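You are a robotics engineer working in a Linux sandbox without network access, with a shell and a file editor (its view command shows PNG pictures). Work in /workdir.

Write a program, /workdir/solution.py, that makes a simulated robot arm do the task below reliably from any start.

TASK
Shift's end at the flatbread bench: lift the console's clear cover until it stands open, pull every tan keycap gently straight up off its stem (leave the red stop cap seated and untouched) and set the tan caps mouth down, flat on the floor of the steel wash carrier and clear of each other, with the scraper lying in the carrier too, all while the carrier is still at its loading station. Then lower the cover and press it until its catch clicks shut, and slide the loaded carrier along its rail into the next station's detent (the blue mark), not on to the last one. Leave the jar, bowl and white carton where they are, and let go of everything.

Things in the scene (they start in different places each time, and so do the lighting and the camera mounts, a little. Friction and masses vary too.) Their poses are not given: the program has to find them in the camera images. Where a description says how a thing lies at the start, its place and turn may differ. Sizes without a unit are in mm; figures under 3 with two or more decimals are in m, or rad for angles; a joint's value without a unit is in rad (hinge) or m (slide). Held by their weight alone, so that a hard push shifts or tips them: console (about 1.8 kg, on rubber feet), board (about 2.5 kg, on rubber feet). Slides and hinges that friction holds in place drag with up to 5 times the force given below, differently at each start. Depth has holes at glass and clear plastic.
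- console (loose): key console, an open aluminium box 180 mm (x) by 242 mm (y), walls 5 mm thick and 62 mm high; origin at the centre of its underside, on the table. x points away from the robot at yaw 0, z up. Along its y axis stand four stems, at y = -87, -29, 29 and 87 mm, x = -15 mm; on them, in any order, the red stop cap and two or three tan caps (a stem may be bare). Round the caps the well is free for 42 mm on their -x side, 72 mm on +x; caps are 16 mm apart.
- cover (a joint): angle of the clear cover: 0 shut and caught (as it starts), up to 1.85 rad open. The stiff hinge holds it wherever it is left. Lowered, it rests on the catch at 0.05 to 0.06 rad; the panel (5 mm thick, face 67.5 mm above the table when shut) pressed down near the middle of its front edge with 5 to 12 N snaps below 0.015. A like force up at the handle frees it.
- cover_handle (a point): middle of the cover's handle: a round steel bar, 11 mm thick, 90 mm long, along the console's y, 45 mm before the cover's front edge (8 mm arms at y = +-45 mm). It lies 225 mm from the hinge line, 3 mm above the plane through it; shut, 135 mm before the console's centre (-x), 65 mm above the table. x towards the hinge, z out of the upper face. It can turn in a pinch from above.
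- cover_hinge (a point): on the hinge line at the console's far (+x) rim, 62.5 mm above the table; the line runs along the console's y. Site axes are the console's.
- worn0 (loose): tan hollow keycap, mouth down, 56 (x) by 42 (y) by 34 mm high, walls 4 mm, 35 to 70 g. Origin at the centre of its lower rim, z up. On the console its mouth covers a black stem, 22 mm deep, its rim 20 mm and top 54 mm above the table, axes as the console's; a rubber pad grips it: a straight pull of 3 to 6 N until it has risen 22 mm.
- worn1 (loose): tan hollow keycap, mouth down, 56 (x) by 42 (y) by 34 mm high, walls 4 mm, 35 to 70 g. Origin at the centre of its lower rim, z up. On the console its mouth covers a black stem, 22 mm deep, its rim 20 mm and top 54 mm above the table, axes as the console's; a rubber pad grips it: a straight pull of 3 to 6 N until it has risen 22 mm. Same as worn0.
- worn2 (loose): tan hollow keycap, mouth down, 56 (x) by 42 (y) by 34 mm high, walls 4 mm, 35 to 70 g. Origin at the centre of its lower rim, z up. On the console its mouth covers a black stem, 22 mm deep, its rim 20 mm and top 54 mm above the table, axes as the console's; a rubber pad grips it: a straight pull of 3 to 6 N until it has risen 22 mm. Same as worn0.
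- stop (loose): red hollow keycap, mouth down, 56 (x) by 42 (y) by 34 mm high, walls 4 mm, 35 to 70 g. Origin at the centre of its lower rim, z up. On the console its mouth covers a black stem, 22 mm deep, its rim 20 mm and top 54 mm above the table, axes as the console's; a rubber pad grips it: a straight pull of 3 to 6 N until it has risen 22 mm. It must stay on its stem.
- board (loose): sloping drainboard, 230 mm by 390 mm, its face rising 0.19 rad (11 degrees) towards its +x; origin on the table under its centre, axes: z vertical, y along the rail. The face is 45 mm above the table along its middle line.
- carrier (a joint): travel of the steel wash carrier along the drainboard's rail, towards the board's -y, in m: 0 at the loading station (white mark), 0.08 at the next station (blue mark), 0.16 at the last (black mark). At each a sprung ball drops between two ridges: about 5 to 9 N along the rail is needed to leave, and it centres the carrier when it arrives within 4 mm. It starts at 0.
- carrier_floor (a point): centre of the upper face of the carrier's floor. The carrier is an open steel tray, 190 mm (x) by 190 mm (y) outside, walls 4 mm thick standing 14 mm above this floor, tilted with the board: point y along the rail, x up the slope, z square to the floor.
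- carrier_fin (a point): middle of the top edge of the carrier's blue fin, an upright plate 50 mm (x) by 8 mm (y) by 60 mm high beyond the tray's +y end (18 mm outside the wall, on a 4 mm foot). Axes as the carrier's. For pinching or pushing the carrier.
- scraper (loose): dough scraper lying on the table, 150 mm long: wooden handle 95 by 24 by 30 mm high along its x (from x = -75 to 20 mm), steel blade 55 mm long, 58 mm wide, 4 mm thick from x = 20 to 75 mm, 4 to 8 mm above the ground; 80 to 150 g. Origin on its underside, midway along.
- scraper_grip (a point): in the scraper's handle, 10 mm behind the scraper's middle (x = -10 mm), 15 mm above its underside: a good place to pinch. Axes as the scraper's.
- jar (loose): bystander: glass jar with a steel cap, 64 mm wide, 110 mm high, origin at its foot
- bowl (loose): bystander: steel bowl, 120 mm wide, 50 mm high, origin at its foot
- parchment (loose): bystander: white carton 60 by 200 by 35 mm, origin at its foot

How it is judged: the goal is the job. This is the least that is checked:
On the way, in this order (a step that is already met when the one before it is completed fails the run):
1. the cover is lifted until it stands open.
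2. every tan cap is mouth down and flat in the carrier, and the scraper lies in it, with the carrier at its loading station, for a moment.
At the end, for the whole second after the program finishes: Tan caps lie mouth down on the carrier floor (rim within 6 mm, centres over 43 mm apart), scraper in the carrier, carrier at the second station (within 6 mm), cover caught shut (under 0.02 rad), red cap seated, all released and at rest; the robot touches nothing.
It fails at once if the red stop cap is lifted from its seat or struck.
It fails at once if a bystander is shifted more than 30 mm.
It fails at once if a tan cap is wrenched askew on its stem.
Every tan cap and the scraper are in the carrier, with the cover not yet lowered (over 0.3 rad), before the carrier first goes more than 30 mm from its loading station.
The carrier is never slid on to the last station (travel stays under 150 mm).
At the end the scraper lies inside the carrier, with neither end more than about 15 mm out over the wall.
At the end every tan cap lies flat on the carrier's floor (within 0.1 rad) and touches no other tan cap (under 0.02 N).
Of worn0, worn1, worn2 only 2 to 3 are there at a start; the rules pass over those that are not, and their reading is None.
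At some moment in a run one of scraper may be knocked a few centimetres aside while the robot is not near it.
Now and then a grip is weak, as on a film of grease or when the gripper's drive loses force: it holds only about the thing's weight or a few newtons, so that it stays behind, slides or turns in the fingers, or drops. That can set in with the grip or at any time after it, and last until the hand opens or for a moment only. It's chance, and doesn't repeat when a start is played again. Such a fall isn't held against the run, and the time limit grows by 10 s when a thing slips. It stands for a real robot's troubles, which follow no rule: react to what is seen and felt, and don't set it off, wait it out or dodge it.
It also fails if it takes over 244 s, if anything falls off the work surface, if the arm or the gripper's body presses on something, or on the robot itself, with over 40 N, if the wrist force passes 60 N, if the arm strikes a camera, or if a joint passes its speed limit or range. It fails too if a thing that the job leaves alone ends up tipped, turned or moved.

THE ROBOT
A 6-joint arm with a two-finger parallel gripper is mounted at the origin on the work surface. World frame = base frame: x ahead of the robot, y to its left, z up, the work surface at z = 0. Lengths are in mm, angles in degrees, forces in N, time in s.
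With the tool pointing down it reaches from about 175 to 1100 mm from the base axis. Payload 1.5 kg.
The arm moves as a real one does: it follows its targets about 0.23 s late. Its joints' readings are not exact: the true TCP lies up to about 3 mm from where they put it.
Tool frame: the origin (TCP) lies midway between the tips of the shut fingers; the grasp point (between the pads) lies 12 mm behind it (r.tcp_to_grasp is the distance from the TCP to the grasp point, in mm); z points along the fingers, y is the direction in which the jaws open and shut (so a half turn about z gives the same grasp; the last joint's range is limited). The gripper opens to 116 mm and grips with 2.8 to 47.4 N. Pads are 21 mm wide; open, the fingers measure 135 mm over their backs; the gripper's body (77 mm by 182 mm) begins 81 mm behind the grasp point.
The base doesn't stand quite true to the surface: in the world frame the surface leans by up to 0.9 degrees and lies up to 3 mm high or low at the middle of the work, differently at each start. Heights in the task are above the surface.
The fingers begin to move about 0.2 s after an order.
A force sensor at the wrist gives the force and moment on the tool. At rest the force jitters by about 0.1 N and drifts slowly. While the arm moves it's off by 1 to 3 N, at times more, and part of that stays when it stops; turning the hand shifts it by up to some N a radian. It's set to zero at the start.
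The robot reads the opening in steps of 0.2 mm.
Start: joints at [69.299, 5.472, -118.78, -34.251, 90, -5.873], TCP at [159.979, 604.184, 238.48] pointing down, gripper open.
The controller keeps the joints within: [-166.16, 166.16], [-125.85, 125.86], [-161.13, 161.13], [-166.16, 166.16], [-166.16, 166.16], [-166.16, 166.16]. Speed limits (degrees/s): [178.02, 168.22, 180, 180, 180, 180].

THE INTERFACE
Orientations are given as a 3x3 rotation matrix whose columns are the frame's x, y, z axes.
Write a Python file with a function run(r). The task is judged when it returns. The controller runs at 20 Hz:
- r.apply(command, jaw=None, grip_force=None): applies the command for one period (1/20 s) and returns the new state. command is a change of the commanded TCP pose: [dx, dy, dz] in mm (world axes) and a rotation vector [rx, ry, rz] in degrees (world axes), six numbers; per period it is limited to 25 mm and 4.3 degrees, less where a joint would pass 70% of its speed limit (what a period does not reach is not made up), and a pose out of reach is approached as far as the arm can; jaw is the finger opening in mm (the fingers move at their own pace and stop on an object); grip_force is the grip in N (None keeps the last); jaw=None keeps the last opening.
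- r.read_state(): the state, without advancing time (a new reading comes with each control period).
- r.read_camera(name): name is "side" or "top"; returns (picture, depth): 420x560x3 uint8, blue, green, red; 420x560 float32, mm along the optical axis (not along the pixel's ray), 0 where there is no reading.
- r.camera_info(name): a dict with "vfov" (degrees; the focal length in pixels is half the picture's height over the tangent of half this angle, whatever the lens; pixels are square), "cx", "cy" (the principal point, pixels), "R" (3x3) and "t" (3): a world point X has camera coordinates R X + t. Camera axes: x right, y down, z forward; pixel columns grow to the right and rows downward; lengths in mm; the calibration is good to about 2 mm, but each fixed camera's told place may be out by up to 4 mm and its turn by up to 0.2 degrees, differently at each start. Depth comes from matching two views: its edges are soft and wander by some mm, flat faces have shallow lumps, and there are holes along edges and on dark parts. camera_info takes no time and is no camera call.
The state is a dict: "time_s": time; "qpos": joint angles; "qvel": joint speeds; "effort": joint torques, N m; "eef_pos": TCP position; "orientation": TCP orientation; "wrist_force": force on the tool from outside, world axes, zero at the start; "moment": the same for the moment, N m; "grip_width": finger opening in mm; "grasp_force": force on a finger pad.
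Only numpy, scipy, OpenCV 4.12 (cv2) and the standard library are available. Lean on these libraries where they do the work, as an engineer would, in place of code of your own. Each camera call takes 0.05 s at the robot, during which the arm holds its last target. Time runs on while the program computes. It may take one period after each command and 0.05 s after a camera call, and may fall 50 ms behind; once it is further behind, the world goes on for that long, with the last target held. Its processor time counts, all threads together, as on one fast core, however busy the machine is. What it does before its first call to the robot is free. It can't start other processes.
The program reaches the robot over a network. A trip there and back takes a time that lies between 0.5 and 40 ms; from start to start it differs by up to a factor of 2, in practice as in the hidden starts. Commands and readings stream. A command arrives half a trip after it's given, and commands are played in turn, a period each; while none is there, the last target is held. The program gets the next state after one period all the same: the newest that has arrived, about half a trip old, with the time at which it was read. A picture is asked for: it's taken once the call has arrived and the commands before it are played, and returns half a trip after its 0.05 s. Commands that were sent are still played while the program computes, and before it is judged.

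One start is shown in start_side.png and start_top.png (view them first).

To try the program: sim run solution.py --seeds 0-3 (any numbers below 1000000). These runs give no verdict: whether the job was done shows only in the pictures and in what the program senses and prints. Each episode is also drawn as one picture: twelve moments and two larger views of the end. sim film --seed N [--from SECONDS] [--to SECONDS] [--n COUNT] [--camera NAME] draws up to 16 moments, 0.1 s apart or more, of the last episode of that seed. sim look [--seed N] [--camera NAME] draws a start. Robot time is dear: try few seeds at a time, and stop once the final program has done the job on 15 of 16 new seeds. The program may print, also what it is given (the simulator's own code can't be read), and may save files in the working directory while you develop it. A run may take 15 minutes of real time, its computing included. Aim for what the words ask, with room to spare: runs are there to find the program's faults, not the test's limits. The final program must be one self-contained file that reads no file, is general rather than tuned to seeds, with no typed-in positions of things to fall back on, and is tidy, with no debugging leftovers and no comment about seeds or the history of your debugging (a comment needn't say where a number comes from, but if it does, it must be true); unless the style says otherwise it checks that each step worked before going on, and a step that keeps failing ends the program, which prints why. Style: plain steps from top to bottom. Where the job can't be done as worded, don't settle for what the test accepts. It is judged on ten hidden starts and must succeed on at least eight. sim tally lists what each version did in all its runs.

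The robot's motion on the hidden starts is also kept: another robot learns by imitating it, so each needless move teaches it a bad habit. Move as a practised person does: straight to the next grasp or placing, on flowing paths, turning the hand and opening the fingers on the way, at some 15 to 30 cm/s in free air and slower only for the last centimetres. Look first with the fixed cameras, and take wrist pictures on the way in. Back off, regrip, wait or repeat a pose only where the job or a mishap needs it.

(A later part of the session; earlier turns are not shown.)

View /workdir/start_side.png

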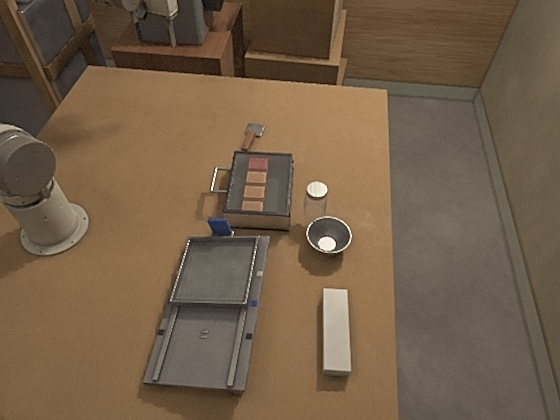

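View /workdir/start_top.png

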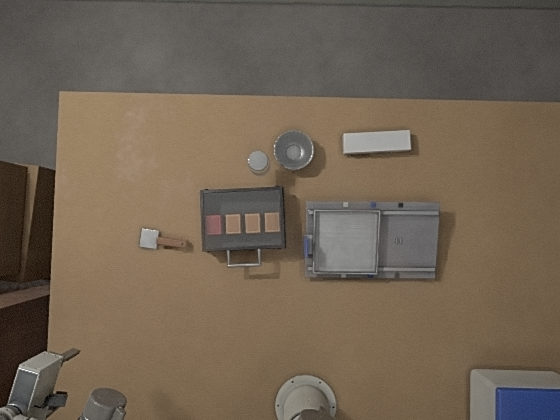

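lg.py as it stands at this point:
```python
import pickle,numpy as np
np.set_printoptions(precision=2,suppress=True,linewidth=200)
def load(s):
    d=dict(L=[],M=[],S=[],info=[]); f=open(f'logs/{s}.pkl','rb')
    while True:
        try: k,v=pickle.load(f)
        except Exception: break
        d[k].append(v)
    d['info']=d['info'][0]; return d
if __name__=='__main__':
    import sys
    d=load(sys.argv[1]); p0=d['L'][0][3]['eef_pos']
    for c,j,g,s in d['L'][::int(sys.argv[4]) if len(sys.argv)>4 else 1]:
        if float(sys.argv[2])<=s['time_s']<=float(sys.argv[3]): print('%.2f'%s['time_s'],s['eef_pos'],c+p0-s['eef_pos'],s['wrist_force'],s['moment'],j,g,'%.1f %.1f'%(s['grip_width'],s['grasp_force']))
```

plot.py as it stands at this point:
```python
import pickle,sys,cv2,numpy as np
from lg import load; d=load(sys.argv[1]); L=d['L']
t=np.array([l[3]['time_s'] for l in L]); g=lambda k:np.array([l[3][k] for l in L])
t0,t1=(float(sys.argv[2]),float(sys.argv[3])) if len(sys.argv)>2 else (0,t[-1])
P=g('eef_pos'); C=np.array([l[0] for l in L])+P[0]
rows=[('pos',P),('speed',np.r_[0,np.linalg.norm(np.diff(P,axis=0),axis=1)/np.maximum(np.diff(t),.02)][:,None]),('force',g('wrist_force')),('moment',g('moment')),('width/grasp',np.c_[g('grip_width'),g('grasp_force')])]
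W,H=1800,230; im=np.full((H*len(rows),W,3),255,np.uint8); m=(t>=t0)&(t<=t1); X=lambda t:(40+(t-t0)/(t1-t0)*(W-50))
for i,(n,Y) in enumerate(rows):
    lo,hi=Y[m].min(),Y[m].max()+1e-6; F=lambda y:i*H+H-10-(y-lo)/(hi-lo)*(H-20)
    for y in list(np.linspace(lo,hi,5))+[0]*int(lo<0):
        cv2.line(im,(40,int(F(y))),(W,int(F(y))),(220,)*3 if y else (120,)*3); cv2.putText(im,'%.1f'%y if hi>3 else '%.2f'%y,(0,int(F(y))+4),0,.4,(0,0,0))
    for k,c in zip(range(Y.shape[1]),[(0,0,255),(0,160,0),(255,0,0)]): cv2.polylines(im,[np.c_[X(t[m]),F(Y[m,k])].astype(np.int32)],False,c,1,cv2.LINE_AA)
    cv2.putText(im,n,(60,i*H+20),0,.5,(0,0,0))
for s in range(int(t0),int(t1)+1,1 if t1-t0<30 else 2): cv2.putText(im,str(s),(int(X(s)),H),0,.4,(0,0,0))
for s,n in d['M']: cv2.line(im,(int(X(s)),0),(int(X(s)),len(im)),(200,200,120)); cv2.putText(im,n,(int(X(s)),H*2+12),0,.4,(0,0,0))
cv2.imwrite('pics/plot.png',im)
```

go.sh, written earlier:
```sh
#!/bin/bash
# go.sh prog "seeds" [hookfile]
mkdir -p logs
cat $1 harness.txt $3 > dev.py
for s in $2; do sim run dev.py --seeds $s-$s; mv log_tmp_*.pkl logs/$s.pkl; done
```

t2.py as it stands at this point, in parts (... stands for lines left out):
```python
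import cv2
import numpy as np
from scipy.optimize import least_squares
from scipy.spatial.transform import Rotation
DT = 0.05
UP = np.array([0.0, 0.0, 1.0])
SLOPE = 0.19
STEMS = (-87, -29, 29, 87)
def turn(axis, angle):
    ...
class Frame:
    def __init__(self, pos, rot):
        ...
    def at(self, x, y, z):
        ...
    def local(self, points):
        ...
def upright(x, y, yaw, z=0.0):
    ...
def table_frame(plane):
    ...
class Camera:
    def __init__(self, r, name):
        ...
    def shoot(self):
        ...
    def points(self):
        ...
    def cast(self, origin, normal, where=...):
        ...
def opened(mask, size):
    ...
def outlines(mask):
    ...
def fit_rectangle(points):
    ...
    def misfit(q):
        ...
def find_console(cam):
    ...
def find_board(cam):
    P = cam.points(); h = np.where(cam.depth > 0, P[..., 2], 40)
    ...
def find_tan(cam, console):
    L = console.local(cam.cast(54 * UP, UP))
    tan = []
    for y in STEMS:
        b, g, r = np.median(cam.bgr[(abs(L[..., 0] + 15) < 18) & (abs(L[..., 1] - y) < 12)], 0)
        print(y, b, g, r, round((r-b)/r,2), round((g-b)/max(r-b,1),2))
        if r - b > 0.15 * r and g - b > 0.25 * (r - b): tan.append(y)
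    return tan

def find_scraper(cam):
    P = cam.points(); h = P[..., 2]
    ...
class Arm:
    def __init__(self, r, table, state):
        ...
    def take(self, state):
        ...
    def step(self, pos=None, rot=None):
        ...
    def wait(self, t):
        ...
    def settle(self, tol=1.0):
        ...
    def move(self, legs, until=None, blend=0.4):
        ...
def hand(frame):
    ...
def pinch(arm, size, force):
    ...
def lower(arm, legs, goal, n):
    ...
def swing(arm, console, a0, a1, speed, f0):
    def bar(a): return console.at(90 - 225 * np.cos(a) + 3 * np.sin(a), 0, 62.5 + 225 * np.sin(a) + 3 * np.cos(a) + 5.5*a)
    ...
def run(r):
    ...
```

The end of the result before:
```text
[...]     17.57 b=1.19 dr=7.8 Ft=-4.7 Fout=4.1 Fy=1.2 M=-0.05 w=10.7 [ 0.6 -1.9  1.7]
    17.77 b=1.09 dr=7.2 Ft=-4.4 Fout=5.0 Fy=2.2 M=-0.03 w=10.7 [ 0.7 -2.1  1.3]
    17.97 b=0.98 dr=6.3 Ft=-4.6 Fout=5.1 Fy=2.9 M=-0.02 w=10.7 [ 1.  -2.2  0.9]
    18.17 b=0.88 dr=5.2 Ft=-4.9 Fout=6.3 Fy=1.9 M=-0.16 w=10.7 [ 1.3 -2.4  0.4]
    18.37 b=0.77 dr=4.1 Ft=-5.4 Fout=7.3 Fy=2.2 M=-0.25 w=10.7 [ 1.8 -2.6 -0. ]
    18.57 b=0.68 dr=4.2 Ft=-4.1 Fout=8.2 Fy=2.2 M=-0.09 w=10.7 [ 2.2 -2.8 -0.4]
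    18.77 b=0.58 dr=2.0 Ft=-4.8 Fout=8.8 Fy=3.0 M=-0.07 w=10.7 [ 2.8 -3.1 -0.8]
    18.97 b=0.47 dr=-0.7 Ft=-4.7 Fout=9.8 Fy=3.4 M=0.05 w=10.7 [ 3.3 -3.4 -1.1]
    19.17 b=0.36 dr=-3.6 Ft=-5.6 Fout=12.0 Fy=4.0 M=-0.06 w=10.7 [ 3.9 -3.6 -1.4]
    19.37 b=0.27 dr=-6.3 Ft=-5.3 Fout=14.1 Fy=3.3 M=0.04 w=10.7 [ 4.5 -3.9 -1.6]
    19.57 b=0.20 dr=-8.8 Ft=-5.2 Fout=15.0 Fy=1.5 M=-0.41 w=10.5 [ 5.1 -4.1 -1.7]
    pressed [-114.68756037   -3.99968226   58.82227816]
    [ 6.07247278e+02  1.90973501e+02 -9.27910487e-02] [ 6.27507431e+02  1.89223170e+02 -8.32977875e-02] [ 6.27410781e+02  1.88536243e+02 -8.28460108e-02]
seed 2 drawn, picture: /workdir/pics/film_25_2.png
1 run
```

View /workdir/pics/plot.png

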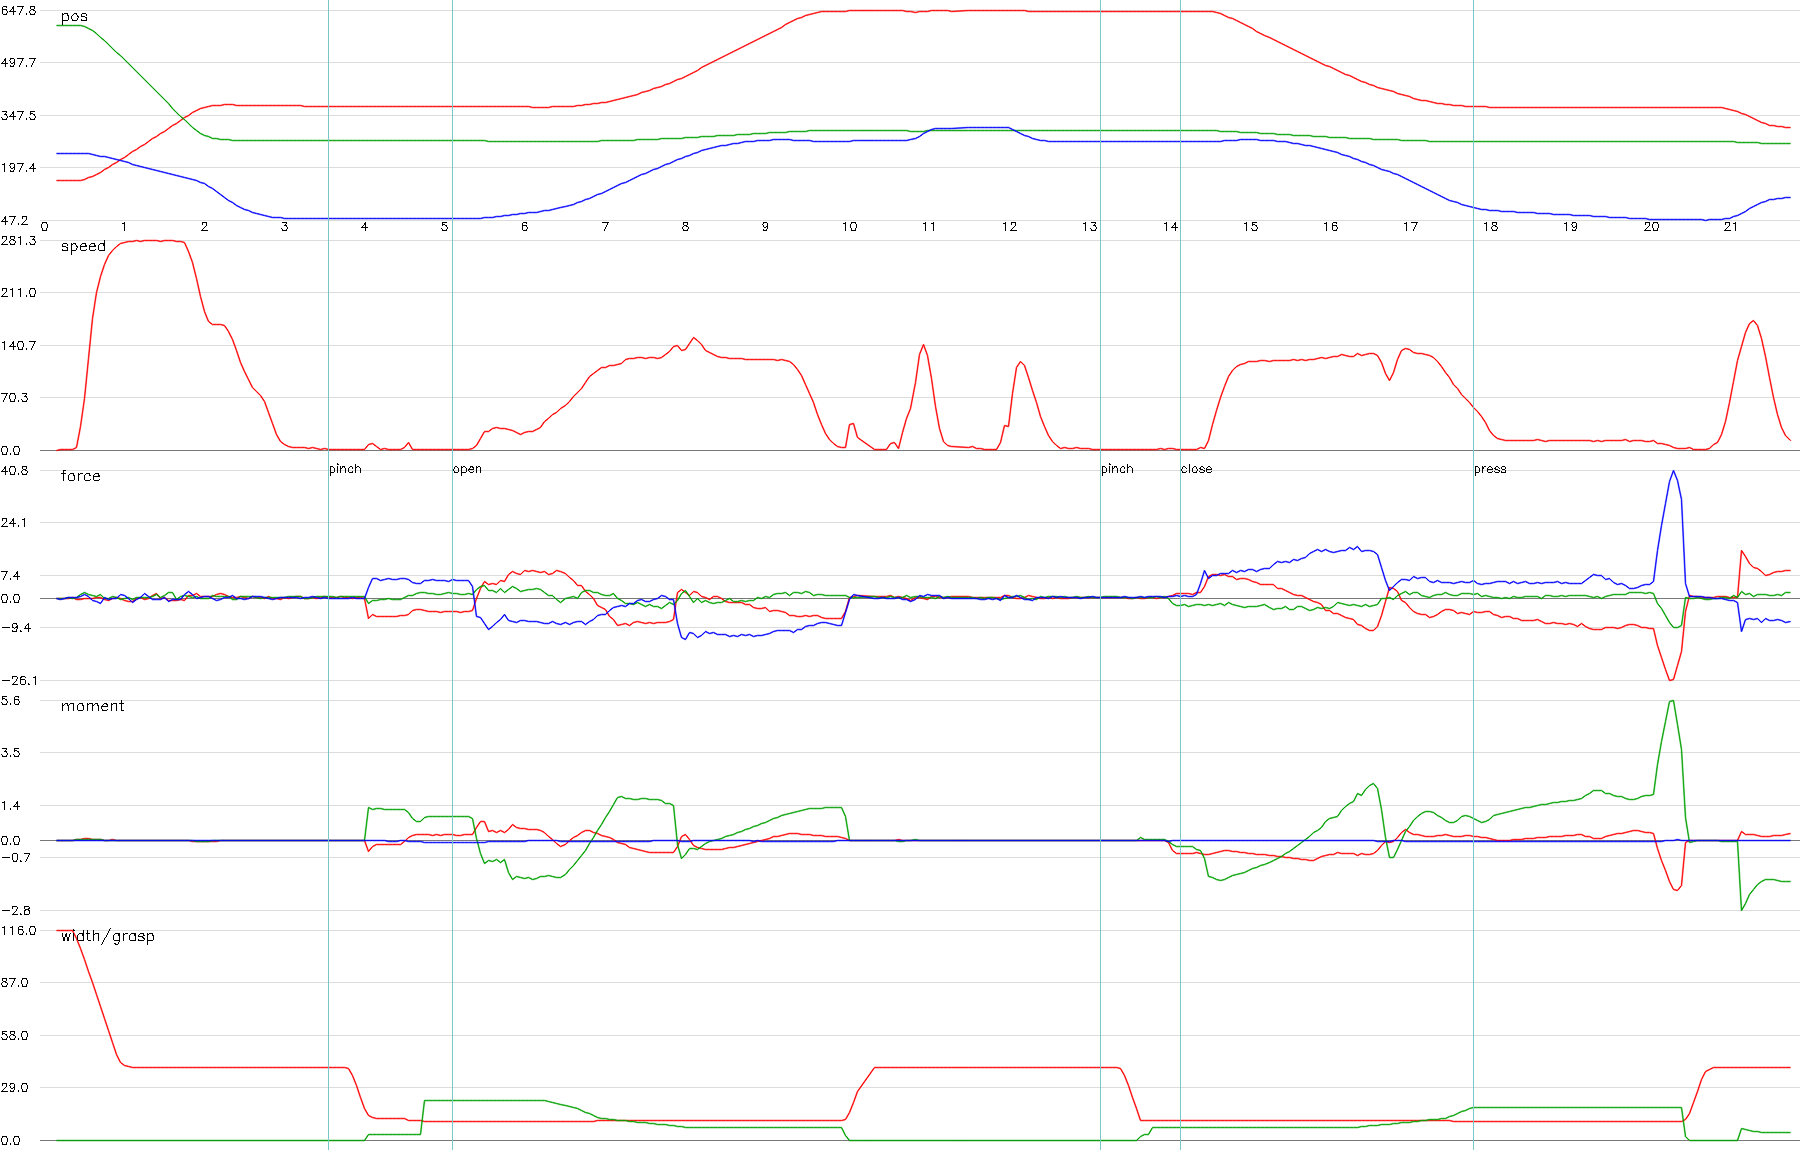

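```bash
cd /workdir; sim film --seed 2 --from 7 --to 21 --n 16 --camera side; cat > snaps.py <<'E'
from lg import *
import sys,cv2
d=load(sys.argv[1]); S=d['S']; 
if len(sys.argv)>2: S=[S[int(i)] for i in sys.argv[2].split(',')]
ims=[]
for t,n,(im,dep) in S:
    im=cv2.resize(im[90:330,110:470] if n=='top' else im[90:330,110:470],None,fx=1.7,fy=1.7,interpolation=cv2.INTER_CUBIC); cv2.putText(im,'%s %.1f'%(n,t),(5,15),0,.5,(0,255,255)); ims.append(im)
while len(ims)%3: ims.append(ims[0]*0)
cv2.imwrite('pics/snaps.png',np.vstack([np.hstack(ims[i:i+3]) for i in range(0,len(ims),3)]))
E
python3 snaps.py 2 0,2,4,1,3,5; python3 - <<'E'
import sys; sys.path.insert(0,'/workdir')
from lg import *
d=load(2)
for l in d['L']:
    s=l[3]
    if 6<s['time_s']<10.3 and round(s['time_s']*20)%2: print('%.2f'%s['time_s'],s['qpos'],s['qvel'],s['wrist_force'])
E
```

View /workdir/pics/snaps.png

View /workdir/pics/part_3_2.png

```text
picture: /workdir/pics/part_3_2.png
6.04 [  16.04   16.26 -139.69  -66.49   90.48  -68.59] [-0.11 -4.53 -0.03  4.38 -0.27 -0.02] [ 2.63 -2.46 -7.68]
6.14 [  16.04   15.8  -139.69  -66.06   90.48  -68.59] [-0.09 -4.59 -0.04  4.3   0.05 -0.01] [ 1.99 -3.91 -5.85]
6.24 [  16.04   15.35 -139.69  -65.63   90.47  -68.59] [-0.17 -4.5   0.    3.92  0.03 -0.05] [ 5.12 -4.51 -7.16]
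6.34 [  16.04   14.92 -139.68  -65.25   90.46  -68.59] [-0.02 -4.21 -0.02  3.4  -0.04 -0.16] [ 7.2  -4.81 -7.23]
6.44 [  16.04   14.49 -139.68  -64.85   90.47  -68.59] [ 0.11 -4.16 -0.08  4.12 -0.07 -0.  ] [ 7.94 -2.89 -6.94]
6.54 [  16.04   14.04 -139.68  -64.39   90.5   -68.59] [-0.08 -4.67 -0.01  4.96  0.3  -0.05] [ 8.98 -2.39 -7.29]
6.64 [  16.04   13.54 -139.68  -63.83   90.53  -68.64] [-0.06 -5.35 -0.    5.92  0.19 -0.34] [ 8.25 -1.34 -7.61]
6.74 [  16.04   12.97 -139.68  -63.16   90.55  -68.68] [-0.1  -6.02 -0.09  7.1   0.05 -0.38] [ 9.13 -0.71 -7.68]
6.84 [  16.04   12.32 -139.61  -62.36   90.55  -68.73] [-0.13 -7.1   1.19  8.49 -0.03 -0.49] [ 8.62 -2.11 -7.57]
6.94 [  16.04   11.57 -139.46  -61.4    90.54  -68.77] [-0.07 -7.96  1.64 10.18 -0.13 -0.69] [ 7.6  -3.   -7.71]
7.04 [  16.04   10.71 -139.27  -60.28   90.54  -68.84] [ 0.01 -9.25  2.14 12.1   0.04 -0.78] [ 6.64 -3.59 -7.97]
7.14 [  16.03    9.73 -139.    -58.97   90.54  -68.92] [ -0.49 -10.61   2.92  14.24  -0.11  -0.72] [ 7.23 -3.55 -7.59]
7.24 [  15.95    8.63 -138.63  -57.47   90.54  -69.03] [ -1.13 -11.43   4.52  16.36   0.09  -1.26] [ 6.4  -4.02 -7.85]
7.34 [  15.81    7.44 -138.11  -55.73   90.55  -69.18] [ -1.45 -12.21   6.    18.23   0.03  -1.54] [ 4.85 -2.6  -8.77]
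7.44 [  15.65    6.23 -137.44  -53.87   90.54  -69.36] [ -1.72 -11.92   7.31  18.84  -0.04  -1.77] [ 6.66 -3.36 -8.89]
7.54 [  15.45    5.1  -136.65  -51.96   90.55  -69.55] [ -2.02 -10.7    8.26  19.1    0.11  -2.02] [ 6.32 -2.15 -9.44]
7.64 [  15.24    4.11 -135.76  -50.08   90.55  -69.77] [-2.1  -9.1   9.49 18.69  0.1  -2.17] [ 6.94 -1.73 -9.73]
7.74 [  15.01    3.29 -134.78  -48.25   90.56  -70.  ] [-2.38 -7.37 10.3  18.06 -0.07 -2.42] [  6.25  -1.19 -10.77]
7.84 [  14.77    2.65 -133.73  -46.49   90.58  -70.25] [-2.55 -5.61 11.04 17.17  0.13 -2.48] [  4.91  -2.28 -11.68]
7.94 [  14.51    2.16 -132.59  -44.82   90.58  -70.51] [-2.5  -4.02 11.66 16.11 -0.17 -2.69] [  4.74  -0.94 -11.27]
8.04 [  14.25    1.84 -131.38  -43.24   90.59  -70.78] [-2.75 -2.35 12.36 15.64  0.19 -2.84] [  4.58  -0.34 -11.03]
8.14 [  13.94    1.68 -130.08  -41.71   90.64  -71.09] [-3.65 -1.1  14.21 15.33  1.1  -3.38] [ 0.92 -0.8  -8.55]
8.24 [  13.55    1.64 -128.53  -40.27   90.7   -71.42] [-4.21 -0.1  16.13 13.51  0.18 -3.16] [-4.1   0.42 -4.47]
8.34 [  13.13    1.65 -126.92  -39.04   90.69  -71.73] [-4.49 -0.16 15.74 12.17 -0.32 -3.32] [  4.38   1.09 -13.02]
8.44 [  12.72    1.73 -125.39  -37.78   90.69  -72.03] [-3.76  2.36 15.03 11.97 -0.06 -2.95] [  4.05  -0.23 -13.23]
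8.54 [  12.37    2.12 -123.89  -36.63   90.7   -72.33] [-3.31  5.17 15.16 10.73  0.27 -2.82] [  2.96   2.27 -12.89]
8.64 [  12.07    2.7  -122.34  -35.59   90.71  -72.63] [-3.01  6.35 15.63 10.05  0.09 -3.04] [  1.48   1.64 -11.04]
8.74 [  11.77    3.36 -120.78  -34.62   90.71  -72.93] [-2.93  6.82 15.6   9.26  0.01 -2.8 ] [  1.79   2.78 -12.95]
8.84 [  11.47    4.1  -119.22  -33.72   90.71  -73.23] [-2.75  7.56 15.69  8.76 -0.16 -3.22] [ -0.15   2.34 -12.07]
8.94 [  11.17    4.89 -117.65  -32.9    90.71  -73.52] [-3.04  8.29 15.83  7.84 -0.14 -2.85] [ -0.46   2.35 -13.36]
9.04 [  10.89    5.75 -116.05  -32.15   90.66  -73.8 ] [-2.95  8.94 15.96  7.03 -0.47 -2.85] [ -0.58   1.48 -12.97]
9.14 [  10.6     6.67 -114.44  -31.46   90.63  -74.08] [-2.86  9.55 16.08  6.43 -0.15 -2.66] [ -0.75   0.23 -13.59]
9.24 [  10.32    7.67 -112.84  -30.84   90.62  -74.35] [-2.75 10.19 16.18  5.97 -0.01 -2.8 ] [ -1.49   1.06 -14.1 ]
9.34 [  10.05    8.71 -111.22  -30.28   90.62  -74.62] [-2.62 10.59 16.26  5.49  0.03 -2.78] [ -2.     0.72 -13.05]
9.44 [   9.78    9.82 -109.61  -29.77   90.62  -74.89] [-2.53 11.24 15.99  4.9  -0.2  -2.63] [ -2.31  -0.07 -13.4 ]
9.54 [   9.53   10.97 -108.01  -29.32   90.62  -75.14] [-2.52 11.8  16.05  3.93  0.19 -2.66] [ -3.55  -0.56 -14.37]
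9.64 [   9.28   12.17 -106.41  -28.93   90.62  -75.4 ] [-2.39 12.24 15.99  3.56  0.13 -2.68] [ -3.62  -0.75 -13.69]
9.74 [   9.04   13.41 -104.83  -28.58   90.62  -75.64] [-2.37 12.33 15.71  3.09  0.06 -2.32] [ -4.15   0.3  -14.95]
9.84 [   8.81   14.66 -103.27  -28.3    90.62  -75.88] [-2.34 12.23 15.55  2.22 -0.13 -2.31] [ -4.8    0.21 -13.39]
9.94 [   8.6    15.85 -101.79  -28.13   90.62  -76.09] [-2.03 11.14 13.66  1.85  0.05 -1.9 ] [ -4.86  -0.31 -11.82]
10.04 [   8.42   16.85 -100.56  -28.     90.62  -76.26] [-1.52  8.74 10.57  1.02  0.12 -1.38] [-4.89  0.96 -8.7 ]
10.14 [  8.29  17.58 -99.69 -27.93  90.62 -76.38] [-1.    5.76  6.75  0.36  0.18 -0.83] [-4.75  0.62 -7.21]
10.24 [  8.23  18.   -99.2  -27.9   90.63 -76.45] [-0.4   2.7   3.29  0.35  0.14 -0.54] [-4.87  0.09 -4.7 ]
```

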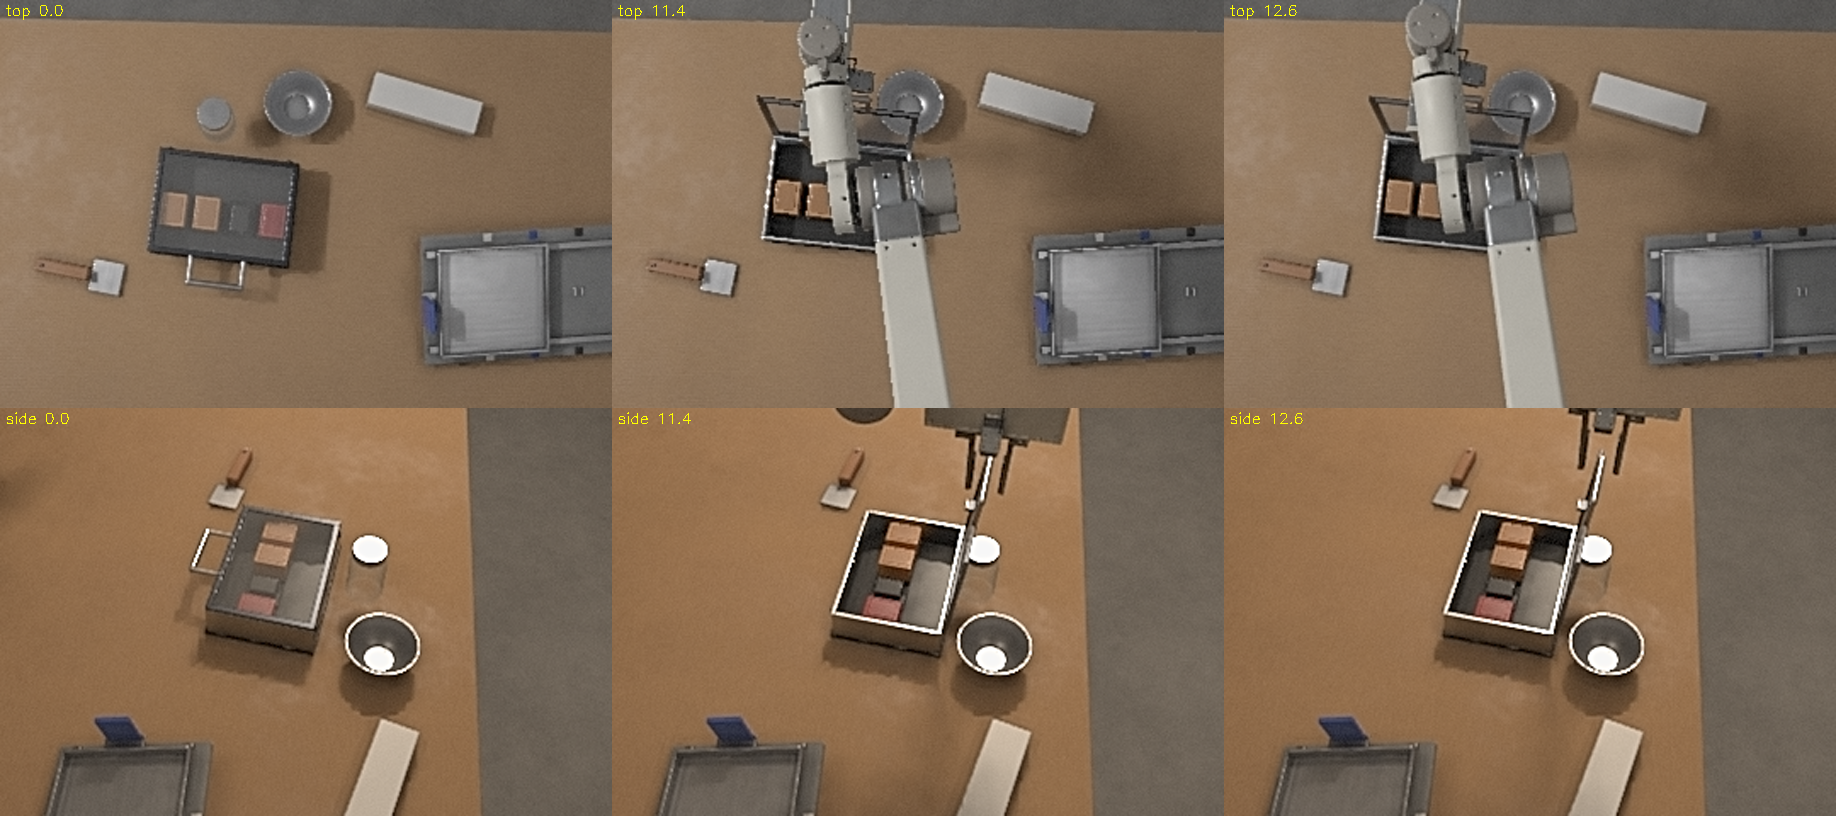

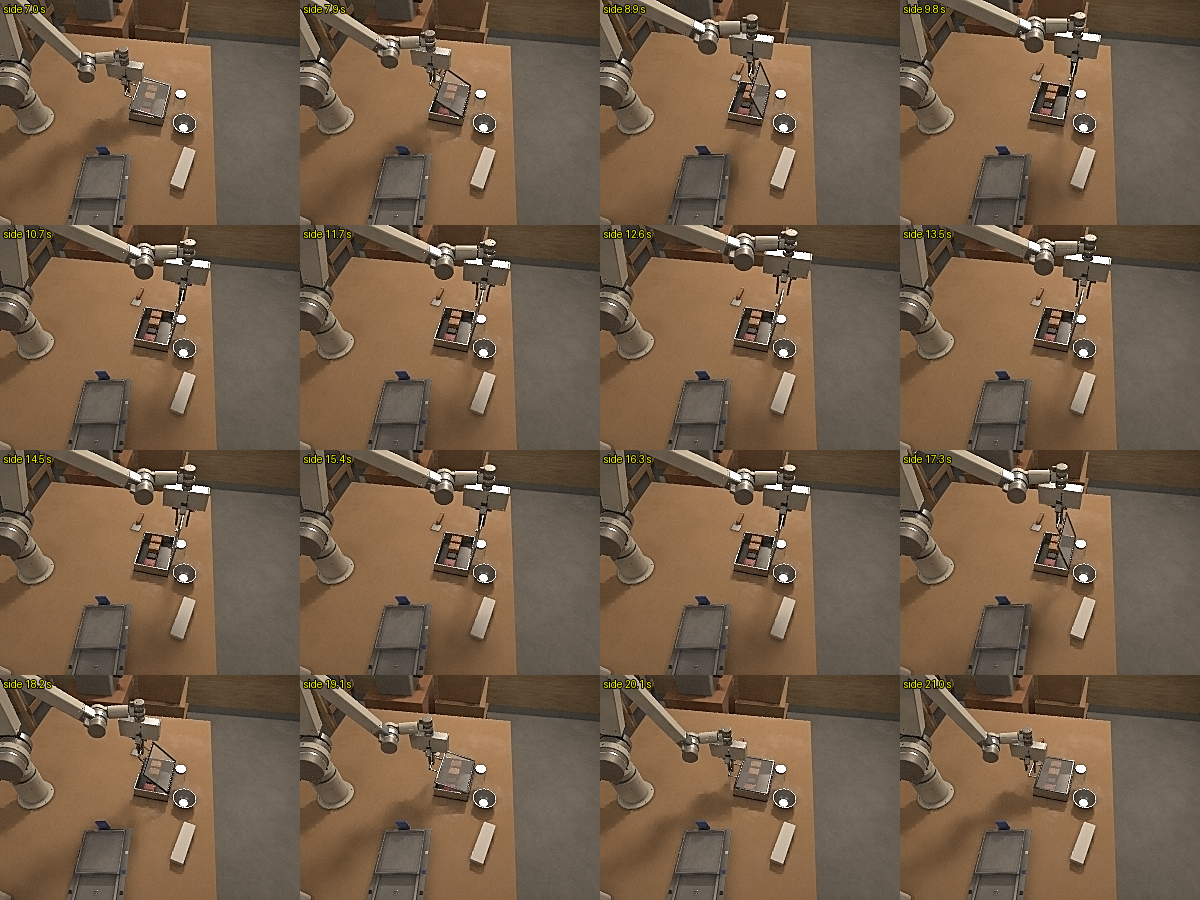

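```bash
cd /workdir; python3 - <<'E'
s=open('t2.py').read()
s=s[:s.index("def swing")]
s+='''
def box_distance(points, centre, half):
    q = abs(points - centre) - half
    return np.linalg.norm(np.maximum(q, 0), axis=-1) + np.minimum(q.max(-1), 0)

def refit(cams, console, stems):
    P=np.vstack([c.points()[c.depth>0] for c in cams]); L=console.local(P)
    P=P[(abs(L[:,0])<115)&(abs(L[:,1])<140)&(L[:,2]>25)&(L[:,2]<66)]
    boxes=[((-15,y,37),(28,21,17)) for y in stems]+[((s*87.5,0,31),(2.5,121,31)) for s in (1,-1)]+[((0,s*118.5,31),(90,2.5,31)) for s in (1,-1)]
    C,Hh=np.array(boxes).transpose(1,0,2)
    def res(q):
        L=upright(*q).local(console.local(P))
        return box_distance(L[:,None],C,Hh).min(1)
    return np.round(least_squares(res,[0,0,0],loss='cauchy',f_scale=3,x_scale=[1,1,.01],ftol=1e-4).x*[1,1,57.3],1),len(P)

def bar(console,a): return console.at(90 - 225 * np.cos(a) + 3 * np.sin(a), 0, 62.5 + 225 * np.sin(a) + 3 * np.cos(a))
def swing(arm, console, a0, a1, speed, f0):
    off = arm.pos - bar(console,a0); off0=off.copy(); a=a0; v=0; sg=np.sign(a1-a0); k=0
    hinge=console.at(90,0,62.5)+off
    while sg*(a1-a)>1e-3:
        v=min(v+300*DT, speed, np.sqrt(2*250*225*abs(a1-a)), 35+ 400*max(a-.06,0))
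        a+=sg*min(v*DT/225,abs(a1-a))
        w=console.rot.T@(arm.tcp-hinge); b=np.arctan2(w[2],-w[0])
        out=-np.cos(b)*console.x+np.sin(b)*UP; tan=np.sin(b)*console.x+np.cos(b)*UP
        f=f0-arm.force
        if sg>0:
            rise=np.interp(a,[0,.65,1.57],[0,3.6,17])
            if b<.6:
                off-=DT*1.5*np.clip(1-f@out,0,6)*console.x*(b>.08)
                arm.grip=np.interp(b,[.08,.2],[22,10])
            else: arm.jaw=13
        else:
            rise=0
            if b<1: arm.jaw=0; arm.grip=10
        off-=DT*.3*np.clip(f@console.y,-8,8)*console.y
        arm.step(bar(console,a)+off+rise*UP)
        k+=1
        if k%5==0: print('%.2f b=%.2f dr=%.1f Ft=%.1f Fout=%.1f Fx=%.1f Fz=%.1f Fy=%.1f w=%.1f'%(arm.state['time_s'],b,np.hypot(w[0],w[2])-225,f@tan,f@out,f@console.x,f[2],f@console.y,arm.width),np.round(console.rot.T@(off-off0),1))

def run(r):
    s0=r.read_state()
    top, side = Camera(r, "top"), Camera(r, "side")
    seen = [find_console(c) for c in (top, side)]
    pose = np.mean(seen, 0)
    for c, s in zip((top, side), seen): c.eye[:2] += pose[:2] - s[:2]
    console = c0= upright(*pose); tan=find_tan(top,console)
    arm = Arm(r, table_frame((top.plane + side.plane) / 2), s0); arm.mark = r.mark
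    g = console.at(-135, 0, 65.5-27); Rc = hand(console); arm.jaw=40
    arm.move([(g + 100 * UP, 280, Rc), (g + 30 * UP, 180), (g, 80)]); arm.settle(); f0=arm.force
    console = Frame(console.pos + pinch(arm, 10.6, 22), console.rot)
    arm.mark("open"); swing(arm, console, 0, 1.76, 120, f0); arm.settle(2); H = arm.pos
    arm.jaw = 36; arm.wait(.4)
    arm.move([(H+40*UP,150)]); arm.wait(.3); top.shoot(); side.shoot(); print('OPEN',refit([top],c0,tan),refit([side],c0,tan))
    arm.move([(H-3*UP,80)]); arm.settle(); f0=arm.force; arm.jaw=13; arm.wait(.3)
    arm.mark("close"); swing(arm, console, 1.76, 0.04, 120, f0); arm.mark("press"); arm.grip=14
    arm.move([(arm.pos - 30 * UP, 9)], until=lambda: (arm.force - f0)[2] > 15, blend=.1)
    print("pressed", console.local(arm.tcp)); arm.step(arm.tcp+UP); arm.jaw = 40; arm.wait(.4)
    arm.move([(arm.pos+60*UP,200)]); arm.wait(.3); top.shoot(); side.shoot(); print('END',np.round((find_console(side)-pose)*[1,1,57.3],1))
'''
s=s.replace("        print(y, b, g, r,","        0 and print(y, b, g, r,")
open('t3.py','w').write(s)
E
./go.sh t3.py "2 3 4"; python3 plot.py 2
```

```text
seed 2: ran (22.4 s, 0.07 s of it while the program computed)
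  peaks (forces smoothed over 0.04 s; joint_speed as a share of its limit): {'wrist_N': 33.04, 'joint_speed': 0.21}
  printed:
    pinch 21.507 -5.4971376172625765 -5.453500000000001 [-0.22352915  0.16633206  0.53228244]
      -> 9.648 [-6.41778849  0.38197434  7.6789337 ] 21.99943721294403
    5.64 b=0.01 dr=-0.1 Ft=-5.5 Fout=-6.5 Fx=6.5 Fz=-5.6 Fy=-0.1 w=9.6 [ 0. -0.  0.]
    5.89 b=0.03 dr=-0.3 Ft=8.2 Fout=1.2 Fx=-1.0 Fz=8.2 Fy=-0.3 w=9.6 [0.  0.1 0. ]
    6.14 b=0.08 dr=-0.3 Ft=6.6 Fout=2.1 Fx=-1.5 Fz=6.7 Fy=5.6 w=9.6 [-0.  -0.2  0. ]
    6.39 b=0.13 dr=0.7 Ft=6.7 Fout=9.2 Fx=-8.3 Fz=7.9 Fy=-0.3 w=9.6 [-0.  -0.4  0. ]
    6.64 b=0.20 dr=3.2 Ft=6.8 Fout=8.9 Fx=-7.4 Fz=8.4 Fy=2.6 w=9.8 [ 0.  -0.5  0. ]
    6.89 b=0.30 dr=4.4 Ft=5.9 Fout=8.8 Fx=-6.6 Fz=8.2 Fy=2.8 w=9.8 [-0.  -0.7  0. ]
    7.14 b=0.43 dr=4.2 Ft=6.2 Fout=9.7 Fx=-6.3 Fz=9.7 Fy=2.3 w=9.8 [-0.  -0.9  0. ]
    7.39 b=0.56 dr=4.1 Ft=7.0 Fout=10.1 Fx=-4.8 Fz=11.3 Fy=1.2 w=9.8 [ 0. -1.  0.]
    7.64 b=0.69 dr=4.3 Ft=5.0 Fout=11.3 Fx=-5.5 Fz=11.1 Fy=1.2 w=9.8 [ 0.  -1.1  0. ]
    7.89 b=0.84 dr=5.4 Ft=6.9 Fout=1.0 Fx=4.5 Fz=5.4 Fy=1.7 w=13.1 [ 0.  -1.2  0. ]
    8.14 b=1.01 dr=9.5 Ft=4.8 Fout=-0.5 Fx=4.3 Fz=2.1 Fy=-1.8 w=13.1 [ 0.  -1.1  0. ]
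    8.39 b=1.13 dr=10.3 Ft=5.2 Fout=1.1 Fx=4.2 Fz=3.2 Fy=-1.8 w=13.1 [ 0. -1.  0.]
    8.64 b=1.26 dr=11.8 Ft=4.7 Fout=3.4 Fx=3.4 Fz=4.7 Fy=0.1 w=13.1 [ 0.  -0.9  0. ]
    8.89 b=1.39 dr=13.9 Ft=5.3 Fout=2.1 Fx=4.8 Fz=3.0 Fy=0.8 w=13.1 [ 0. -1.  0.]
    9.14 b=1.52 dr=16.1 Ft=4.9 Fout=3.7 Fx=4.6 Fz=3.9 Fy=1.0 w=13.1 [ 0. -1.  0.]
    9.39 b=1.64 dr=17.0 Ft=4.1 Fout=4.0 Fx=4.3 Fz=3.7 Fy=0.1 w=13.1 [ 0. -1.  0.]
    OPEN (array([-3.6,  1.8, -0.4]), 1064) (array([-6.4, -0.3, -0.1]), 2459)
    13.78 b=1.77 dr=0.5 Ft=4.3 Fout=-2.0 Fx=3.8 Fz=-2.8 Fy=1.9 w=13.3 [ 0. -0.  0.]
    14.03 b=1.74 dr=-2.7 Ft=-5.2 Fout=0.6 Fx=-5.0 Fz=1.5 Fy=-1.1 w=13.1 [ 0. -0.  0.]
    14.28 b=1.63 dr=-0.3 Ft=-4.2 Fout=2.6 Fx=-4.0 Fz=2.8 Fy=-1.0 w=13.1 [-0.   0.1  0. ]
    14.53 b=1.50 dr=0.8 Ft=-4.3 Fout=2.8 Fx=-4.5 Fz=2.4 Fy=-1.3 w=13.1 [-0.   0.2  0. ]
    14.78 b=1.37 dr=1.5 Ft=-4.6 Fout=-1.4 Fx=-4.2 Fz=-2.3 Fy=-1.9 w=13.1 [-0.   0.3  0. ]
    15.03 b=1.24 dr=1.0 Ft=-3.7 Fout=-2.2 Fx=-2.8 Fz=-3.3 Fy=0.4 w=13.1 [-0.   0.4  0. ]
    15.28 b=1.10 dr=0.2 Ft=-4.8 Fout=-0.9 Fx=-3.8 Fz=-3.0 Fy=-0.4 w=13.1 [-0.   0.4  0. ]
    15.53 b=0.97 dr=0.0 Ft=-4.0 Fout=-1.6 Fx=-2.4 Fz=-3.6 Fy=0.3 w=13.1 [-0.   0.4  0. ]
    15.78 b=0.83 dr=-0.2 Ft=-4.5 Fout=3.0 Fx=-5.4 Fz=-0.8 Fy=-1.7 w=10.7 [-0.   0.4  0. ]
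    16.02 b=0.70 dr=0.3 Ft=-4.4 Fout=-0.5 Fx=-2.5 Fz=-3.7 Fy=0.2 w=10.7 [-0.   0.5  0. ]
    16.27 b=0.58 dr=1.0 Ft=-4.3 Fout=-10.7 Fx=6.7 Fz=-9.4 Fy=0.0 w=10.7 [-0.   0.5  0. ]
    16.52 b=0.43 dr=1.9 Ft=-3.6 Fout=-13.2 Fx=10.5 Fz=-8.8 Fy=-0.7 w=10.7 [-0.   0.5  0. ]
    16.77 b=0.29 dr=2.9 Ft=-3.5 Fout=-14.0 Fx=12.4 Fz=-7.4 Fy=-1.7 w=10.7 [-0.   0.6  0. ]
    17.02 b=0.18 dr=3.9 Ft=-3.7 Fout=-11.4 Fx=10.6 Fz=-5.7 Fy=-3.2 w=10.7 [-0.   0.9  0. ]
    17.27 b=0.11 dr=4.6 Ft=-3.7 Fout=-11.0 Fx=10.6 Fz=-4.8 Fy=-3.6 w=10.7 [-0.   1.1  0. ]
    pressed [-1.40616947e+02  9.10407517e-02  4.41328450e+01]
    END [-5.3  1.1 -0.1]
seed 2 drawn, picture: /workdir/pics/film_26_2.png
1 run
seed 3: ran (21.92 s, 0.06 s of it while the program computed)
  peaks (forces smoothed over 0.04 s; joint_speed as a share of its limit): {'wrist_N': 32.87, 'joint_speed': 0.25}
  printed:
    pinch 14.673 -5.357441888174194 -2.0365 [-0.76364856  0.03378264  0.33768798]
      -> 9.648 [-8.58707124  0.909517    5.84365186] 21.96161538362503
    5.15 b=0.01 dr=-0.9 Ft=-5.7 Fout=-8.6 Fx=8.5 Fz=-5.8 Fy=-1.3 w=9.6 [-0.   0.1  0. ]
    5.40 b=0.03 dr=-0.9 Ft=8.2 Fout=-0.8 Fx=1.1 Fz=8.2 Fy=-3.3 w=9.6 [0.  0.3 0. ]
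    5.65 b=0.08 dr=-0.9 Ft=5.4 Fout=-3.3 Fx=3.7 Fz=5.1 Fy=-1.9 w=9.6 [0.  0.4 0. ]
    5.90 b=0.13 dr=-0.7 Ft=5.5 Fout=7.8 Fx=-7.0 Fz=6.5 Fy=-4.3 w=9.6 [-0.3  0.7  0. ]
    6.15 b=0.21 dr=0.7 Ft=5.0 Fout=10.8 Fx=-9.6 Fz=7.1 Fy=1.8 w=9.8 [-0.3  0.8  0. ]
    6.40 b=0.31 dr=2.3 Ft=5.8 Fout=10.4 Fx=-8.1 Fz=8.7 Fy=0.9 w=9.8 [-0.3  0.7  0. ]
    6.65 b=0.44 dr=2.5 Ft=3.8 Fout=10.7 Fx=-8.1 Fz=8.0 Fy=0.4 w=9.8 [-0.3  0.6  0. ]
    6.90 b=0.57 dr=2.9 Ft=5.5 Fout=11.9 Fx=-7.0 Fz=11.0 Fy=-0.6 w=9.8 [-0.3  0.6  0. ]
    7.15 b=0.70 dr=3.4 Ft=4.6 Fout=12.9 Fx=-6.9 Fz=11.8 Fy=-0.8 w=9.8 [-0.3  0.7  0. ]
    7.40 b=0.84 dr=4.8 Ft=4.6 Fout=0.1 Fx=3.4 Fz=3.1 Fy=1.4 w=13.1 [-0.3  0.6  0. ]
    7.65 b=1.01 dr=9.2 Ft=3.9 Fout=0.0 Fx=3.3 Fz=2.1 Fy=0.1 w=13.1 [-0.3  0.6  0. ]
    7.90 b=1.13 dr=10.0 Ft=4.1 Fout=-0.8 Fx=4.0 Fz=1.0 Fy=0.3 w=13.1 [-0.3  0.6  0. ]
    8.15 b=1.26 dr=11.6 Ft=3.5 Fout=1.7 Fx=2.8 Fz=2.7 Fy=-0.2 w=13.1 [-0.3  0.7  0. ]
    8.40 b=1.39 dr=14.0 Ft=3.0 Fout=1.9 Fx=2.6 Fz=2.4 Fy=0.3 w=13.1 [-0.3  0.6  0. ]
    8.65 b=1.52 dr=16.2 Ft=3.2 Fout=2.3 Fx=3.1 Fz=2.5 Fy=0.0 w=13.1 [-0.3  0.6  0. ]
    8.90 b=1.64 dr=17.1 Ft=3.5 Fout=3.2 Fx=3.7 Fz=2.9 Fy=0.4 w=13.1 [-0.3  0.6  0. ]
    OPEN (array([-1.9,  1.9,  0.5]), 450) (array([-3.4, -0.3, -0.3]), 2516)
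    13.33 b=1.77 dr=0.5 Ft=3.1 Fout=-2.4 Fx=2.6 Fz=-3.0 Fy=0.7 w=13.3 [ 0. -0.  0.]
    13.58 b=1.74 dr=-2.0 Ft=-3.7 Fout=2.6 Fx=-3.2 Fz=3.2 Fy=-1.7 w=13.1 [-0.   0.1  0. ]
    13.83 b=1.63 dr=0.4 Ft=-3.2 Fout=1.1 Fx=-3.1 Fz=1.3 Fy=2.2 w=13.1 [-0.  0.  0.]
    14.08 b=1.50 dr=1.5 Ft=-2.6 Fout=-2.7 Fx=-2.4 Fz=-2.9 Fy=2.1 w=13.1 [-0.  -0.2  0. ]
    14.33 b=1.37 dr=1.0 Ft=-4.0 Fout=-2.1 Fx=-3.5 Fz=-2.8 Fy=-0.4 w=13.1 [-0.  -0.2  0. ]
    14.58 b=1.23 dr=0.3 Ft=-3.2 Fout=-1.6 Fx=-2.5 Fz=-2.6 Fy=-0.6 w=13.1 [-0.  -0.2  0. ]
    14.83 b=1.10 dr=0.2 Ft=-3.1 Fout=-0.9 Fx=-2.4 Fz=-2.2 Fy=0.3 w=13.1 [-0.  -0.2  0. ]
    15.08 b=0.97 dr=0.1 Ft=-2.4 Fout=-0.2 Fx=-1.9 Fz=-1.5 Fy=0.3 w=13.1 [-0.  -0.2  0. ]
    15.33 b=0.83 dr=-0.1 Ft=-2.4 Fout=5.2 Fx=-5.3 Fz=2.3 Fy=-0.9 w=10.7 [-0.  -0.2  0. ]
    15.58 b=0.71 dr=0.4 Ft=-3.4 Fout=5.1 Fx=-6.0 Fz=0.7 Fy=-0.1 w=10.7 [-0.  -0.1  0. ]
    15.83 b=0.57 dr=0.7 Ft=-3.0 Fout=-8.0 Fx=5.1 Fz=-6.8 Fy=-0.6 w=10.7 [-0.  -0.1  0. ]
    16.08 b=0.43 dr=1.1 Ft=-2.1 Fout=-10.3 Fx=8.5 Fz=-6.2 Fy=-0.9 w=10.7 [-0.  -0.1  0. ]
    16.33 b=0.30 dr=1.7 Ft=-3.7 Fout=-9.4 Fx=7.9 Fz=-6.3 Fy=-2.5 w=10.7 [-0.   0.1  0. ]
    16.58 b=0.19 dr=2.4 Ft=-2.7 Fout=-8.3 Fx=7.7 Fz=-4.2 Fy=-4.1 w=10.7 [-0.   0.3  0. ]
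    16.83 b=0.11 dr=2.9 Ft=-2.7 Fout=-7.3 Fx=6.9 Fz=-3.5 Fy=-3.9 w=10.7 [-0.   0.6  0. ]
    pressed [-138.87795693    1.51834708   45.85503264]
    END [-3.7  0.  -0.1]
seed 3 drawn, picture: /workdir/pics/film_27_3.png
1 run
seed 4: ran (21.54 s)
  peaks (forces smoothed over 0.04 s; joint_speed as a share of its limit): {'wrist_N': 35.91, 'joint_speed': 0.22}
  printed:
    pinch 10.05 4.202090835853092 0.0 [0.49147457 0.15263984 0.90409416]
      -> 9.648 [ 5.61837666  0.59188845 -4.58304217] 21.986524164676666
    5.26 b=0.02 dr=-0.4 Ft=4.5 Fout=5.9 Fx=-5.8 Fz=4.6 Fy=-1.0 w=9.6 [0.  0.1 0. ]
    5.51 b=0.03 dr=-0.1 Ft=9.1 Fout=6.9 Fx=-6.6 Fz=9.3 Fy=-0.7 w=9.6 [0.  0.1 0. ]
    5.76 b=0.07 dr=0.5 Ft=5.1 Fout=10.1 Fx=-9.8 Fz=5.8 Fy=-1.0 w=9.6 [0.  0.2 0. ]
    6.01 b=0.11 dr=3.1 Ft=6.1 Fout=9.2 Fx=-8.5 Fz=7.1 Fy=-0.6 w=9.6 [0.  0.3 0. ]
    6.26 b=0.18 dr=3.2 Ft=5.5 Fout=10.5 Fx=-9.4 Fz=7.3 Fy=1.6 w=9.8 [0.  0.2 0. ]
    6.51 b=0.29 dr=2.9 Ft=6.2 Fout=8.3 Fx=-6.3 Fz=8.3 Fy=1.2 w=9.8 [0.  0.1 0. ]
    6.76 b=0.41 dr=2.8 Ft=5.4 Fout=3.7 Fx=-1.2 Fz=6.5 Fy=-0.2 w=9.8 [0.  0.1 0. ]
    7.01 b=0.53 dr=2.7 Ft=4.4 Fout=-6.2 Fx=7.6 Fz=0.6 Fy=0.9 w=9.8 [-1.   0.1  0. ]
    7.26 b=0.66 dr=2.5 Ft=5.0 Fout=-8.7 Fx=10.0 Fz=-1.4 Fy=3.0 w=9.8 [-1.9  0.   0. ]
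    7.51 b=0.81 dr=3.3 Ft=4.5 Fout=0.3 Fx=3.0 Fz=3.3 Fy=-0.1 w=12.9 [-1.9 -0.1  0. ]
    7.76 b=0.98 dr=8.2 Ft=2.9 Fout=0.1 Fx=2.3 Fz=1.6 Fy=0.3 w=13.1 [-1.9 -0.1  0. ]
    8.01 b=1.12 dr=9.9 Ft=4.9 Fout=0.8 Fx=4.1 Fz=2.8 Fy=-1.4 w=13.1 [-1.9 -0.1  0. ]
    8.26 b=1.25 dr=12.2 Ft=3.6 Fout=2.0 Fx=2.8 Fz=3.0 Fy=0.5 w=13.1 [-1.9 -0.1  0. ]
    8.51 b=1.38 dr=14.3 Ft=5.1 Fout=1.9 Fx=4.6 Fz=2.8 Fy=-0.1 w=13.1 [-1.9 -0.1  0. ]
    8.76 b=1.50 dr=16.3 Ft=4.1 Fout=2.8 Fx=3.9 Fz=3.1 Fy=-0.2 w=13.1 [-1.9 -0.1  0. ]
    9.01 b=1.63 dr=17.1 Ft=2.9 Fout=2.8 Fx=3.0 Fz=2.6 Fy=-0.3 w=13.1 [-1.9 -0.1  0. ]
    OPEN (array([-2.4,  0.3, -0.3]), 1086) (array([-3.5, -0.6,  0.5]), 2585)
    13.24 b=1.77 dr=0.6 Ft=2.1 Fout=-0.9 Fx=1.8 Fz=-1.3 Fy=-0.0 w=13.3 [0. 0. 0.]
    13.49 b=1.75 dr=-2.5 Ft=-4.8 Fout=0.9 Fx=-4.5 Fz=1.7 Fy=-3.6 w=13.1 [0.  0.1 0. ]
    13.74 b=1.63 dr=-0.7 Ft=-3.6 Fout=3.0 Fx=-3.4 Fz=3.2 Fy=0.6 w=13.1 [-0.   0.2  0. ]
    13.99 b=1.50 dr=0.8 Ft=-3.6 Fout=2.4 Fx=-3.7 Fz=2.2 Fy=4.5 w=13.1 [-0.  -0.1  0. ]
    14.24 b=1.37 dr=1.6 Ft=-3.9 Fout=0.1 Fx=-3.8 Fz=-0.7 Fy=4.1 w=13.1 [-0.  -0.3  0. ]
    14.49 b=1.24 dr=1.8 Ft=-4.3 Fout=-2.0 Fx=-3.4 Fz=-3.2 Fy=1.9 w=13.1 [-0.  -0.6  0. ]
    14.74 b=1.11 dr=0.6 Ft=-2.6 Fout=-0.8 Fx=-1.9 Fz=-1.9 Fy=-0.1 w=13.1 [-0.  -0.6  0. ]
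    14.99 b=0.97 dr=0.1 Ft=-2.5 Fout=-0.1 Fx=-2.0 Fz=-1.5 Fy=0.1 w=13.1 [-0.  -0.6  0. ]
    15.24 b=0.84 dr=-0.1 Ft=-2.9 Fout=7.6 Fx=-7.3 Fz=3.7 Fy=-0.6 w=10.7 [-0.  -0.6  0. ]
    15.49 b=0.71 dr=-0.2 Ft=-3.6 Fout=-0.5 Fx=-2.0 Fz=-3.1 Fy=0.4 w=10.7 [-0.  -0.7  0. ]
    15.74 b=0.59 dr=0.5 Ft=-3.2 Fout=3.7 Fx=-4.8 Fz=-0.6 Fy=1.7 w=10.7 [-0.  -0.7  0. ]
    15.99 b=0.45 dr=0.4 Ft=-2.9 Fout=-0.7 Fx=-0.6 Fz=-2.9 Fy=1.6 w=10.7 [-0.  -0.9  0. ]
    16.24 b=0.31 dr=0.4 Ft=-2.6 Fout=-2.6 Fx=1.7 Fz=-3.2 Fy=1.5 w=10.7 [ 0. -1.  0.]
    16.49 b=0.20 dr=0.5 Ft=-3.0 Fout=-1.4 Fx=0.8 Fz=-3.3 Fy=0.6 w=10.7 [ 0.  -1.1  0. ]
    16.74 b=0.12 dr=0.7 Ft=-3.1 Fout=-3.5 Fx=3.1 Fz=-3.5 Fy=0.0 w=10.7 [ 0.  -1.2  0. ]
    pressed [-138.29637048   -0.57892308   48.93473403]
    END [-3.6  0.4  0.4]
seed 4 drawn, picture: /workdir/pics/film_28_4.png
1 run
```

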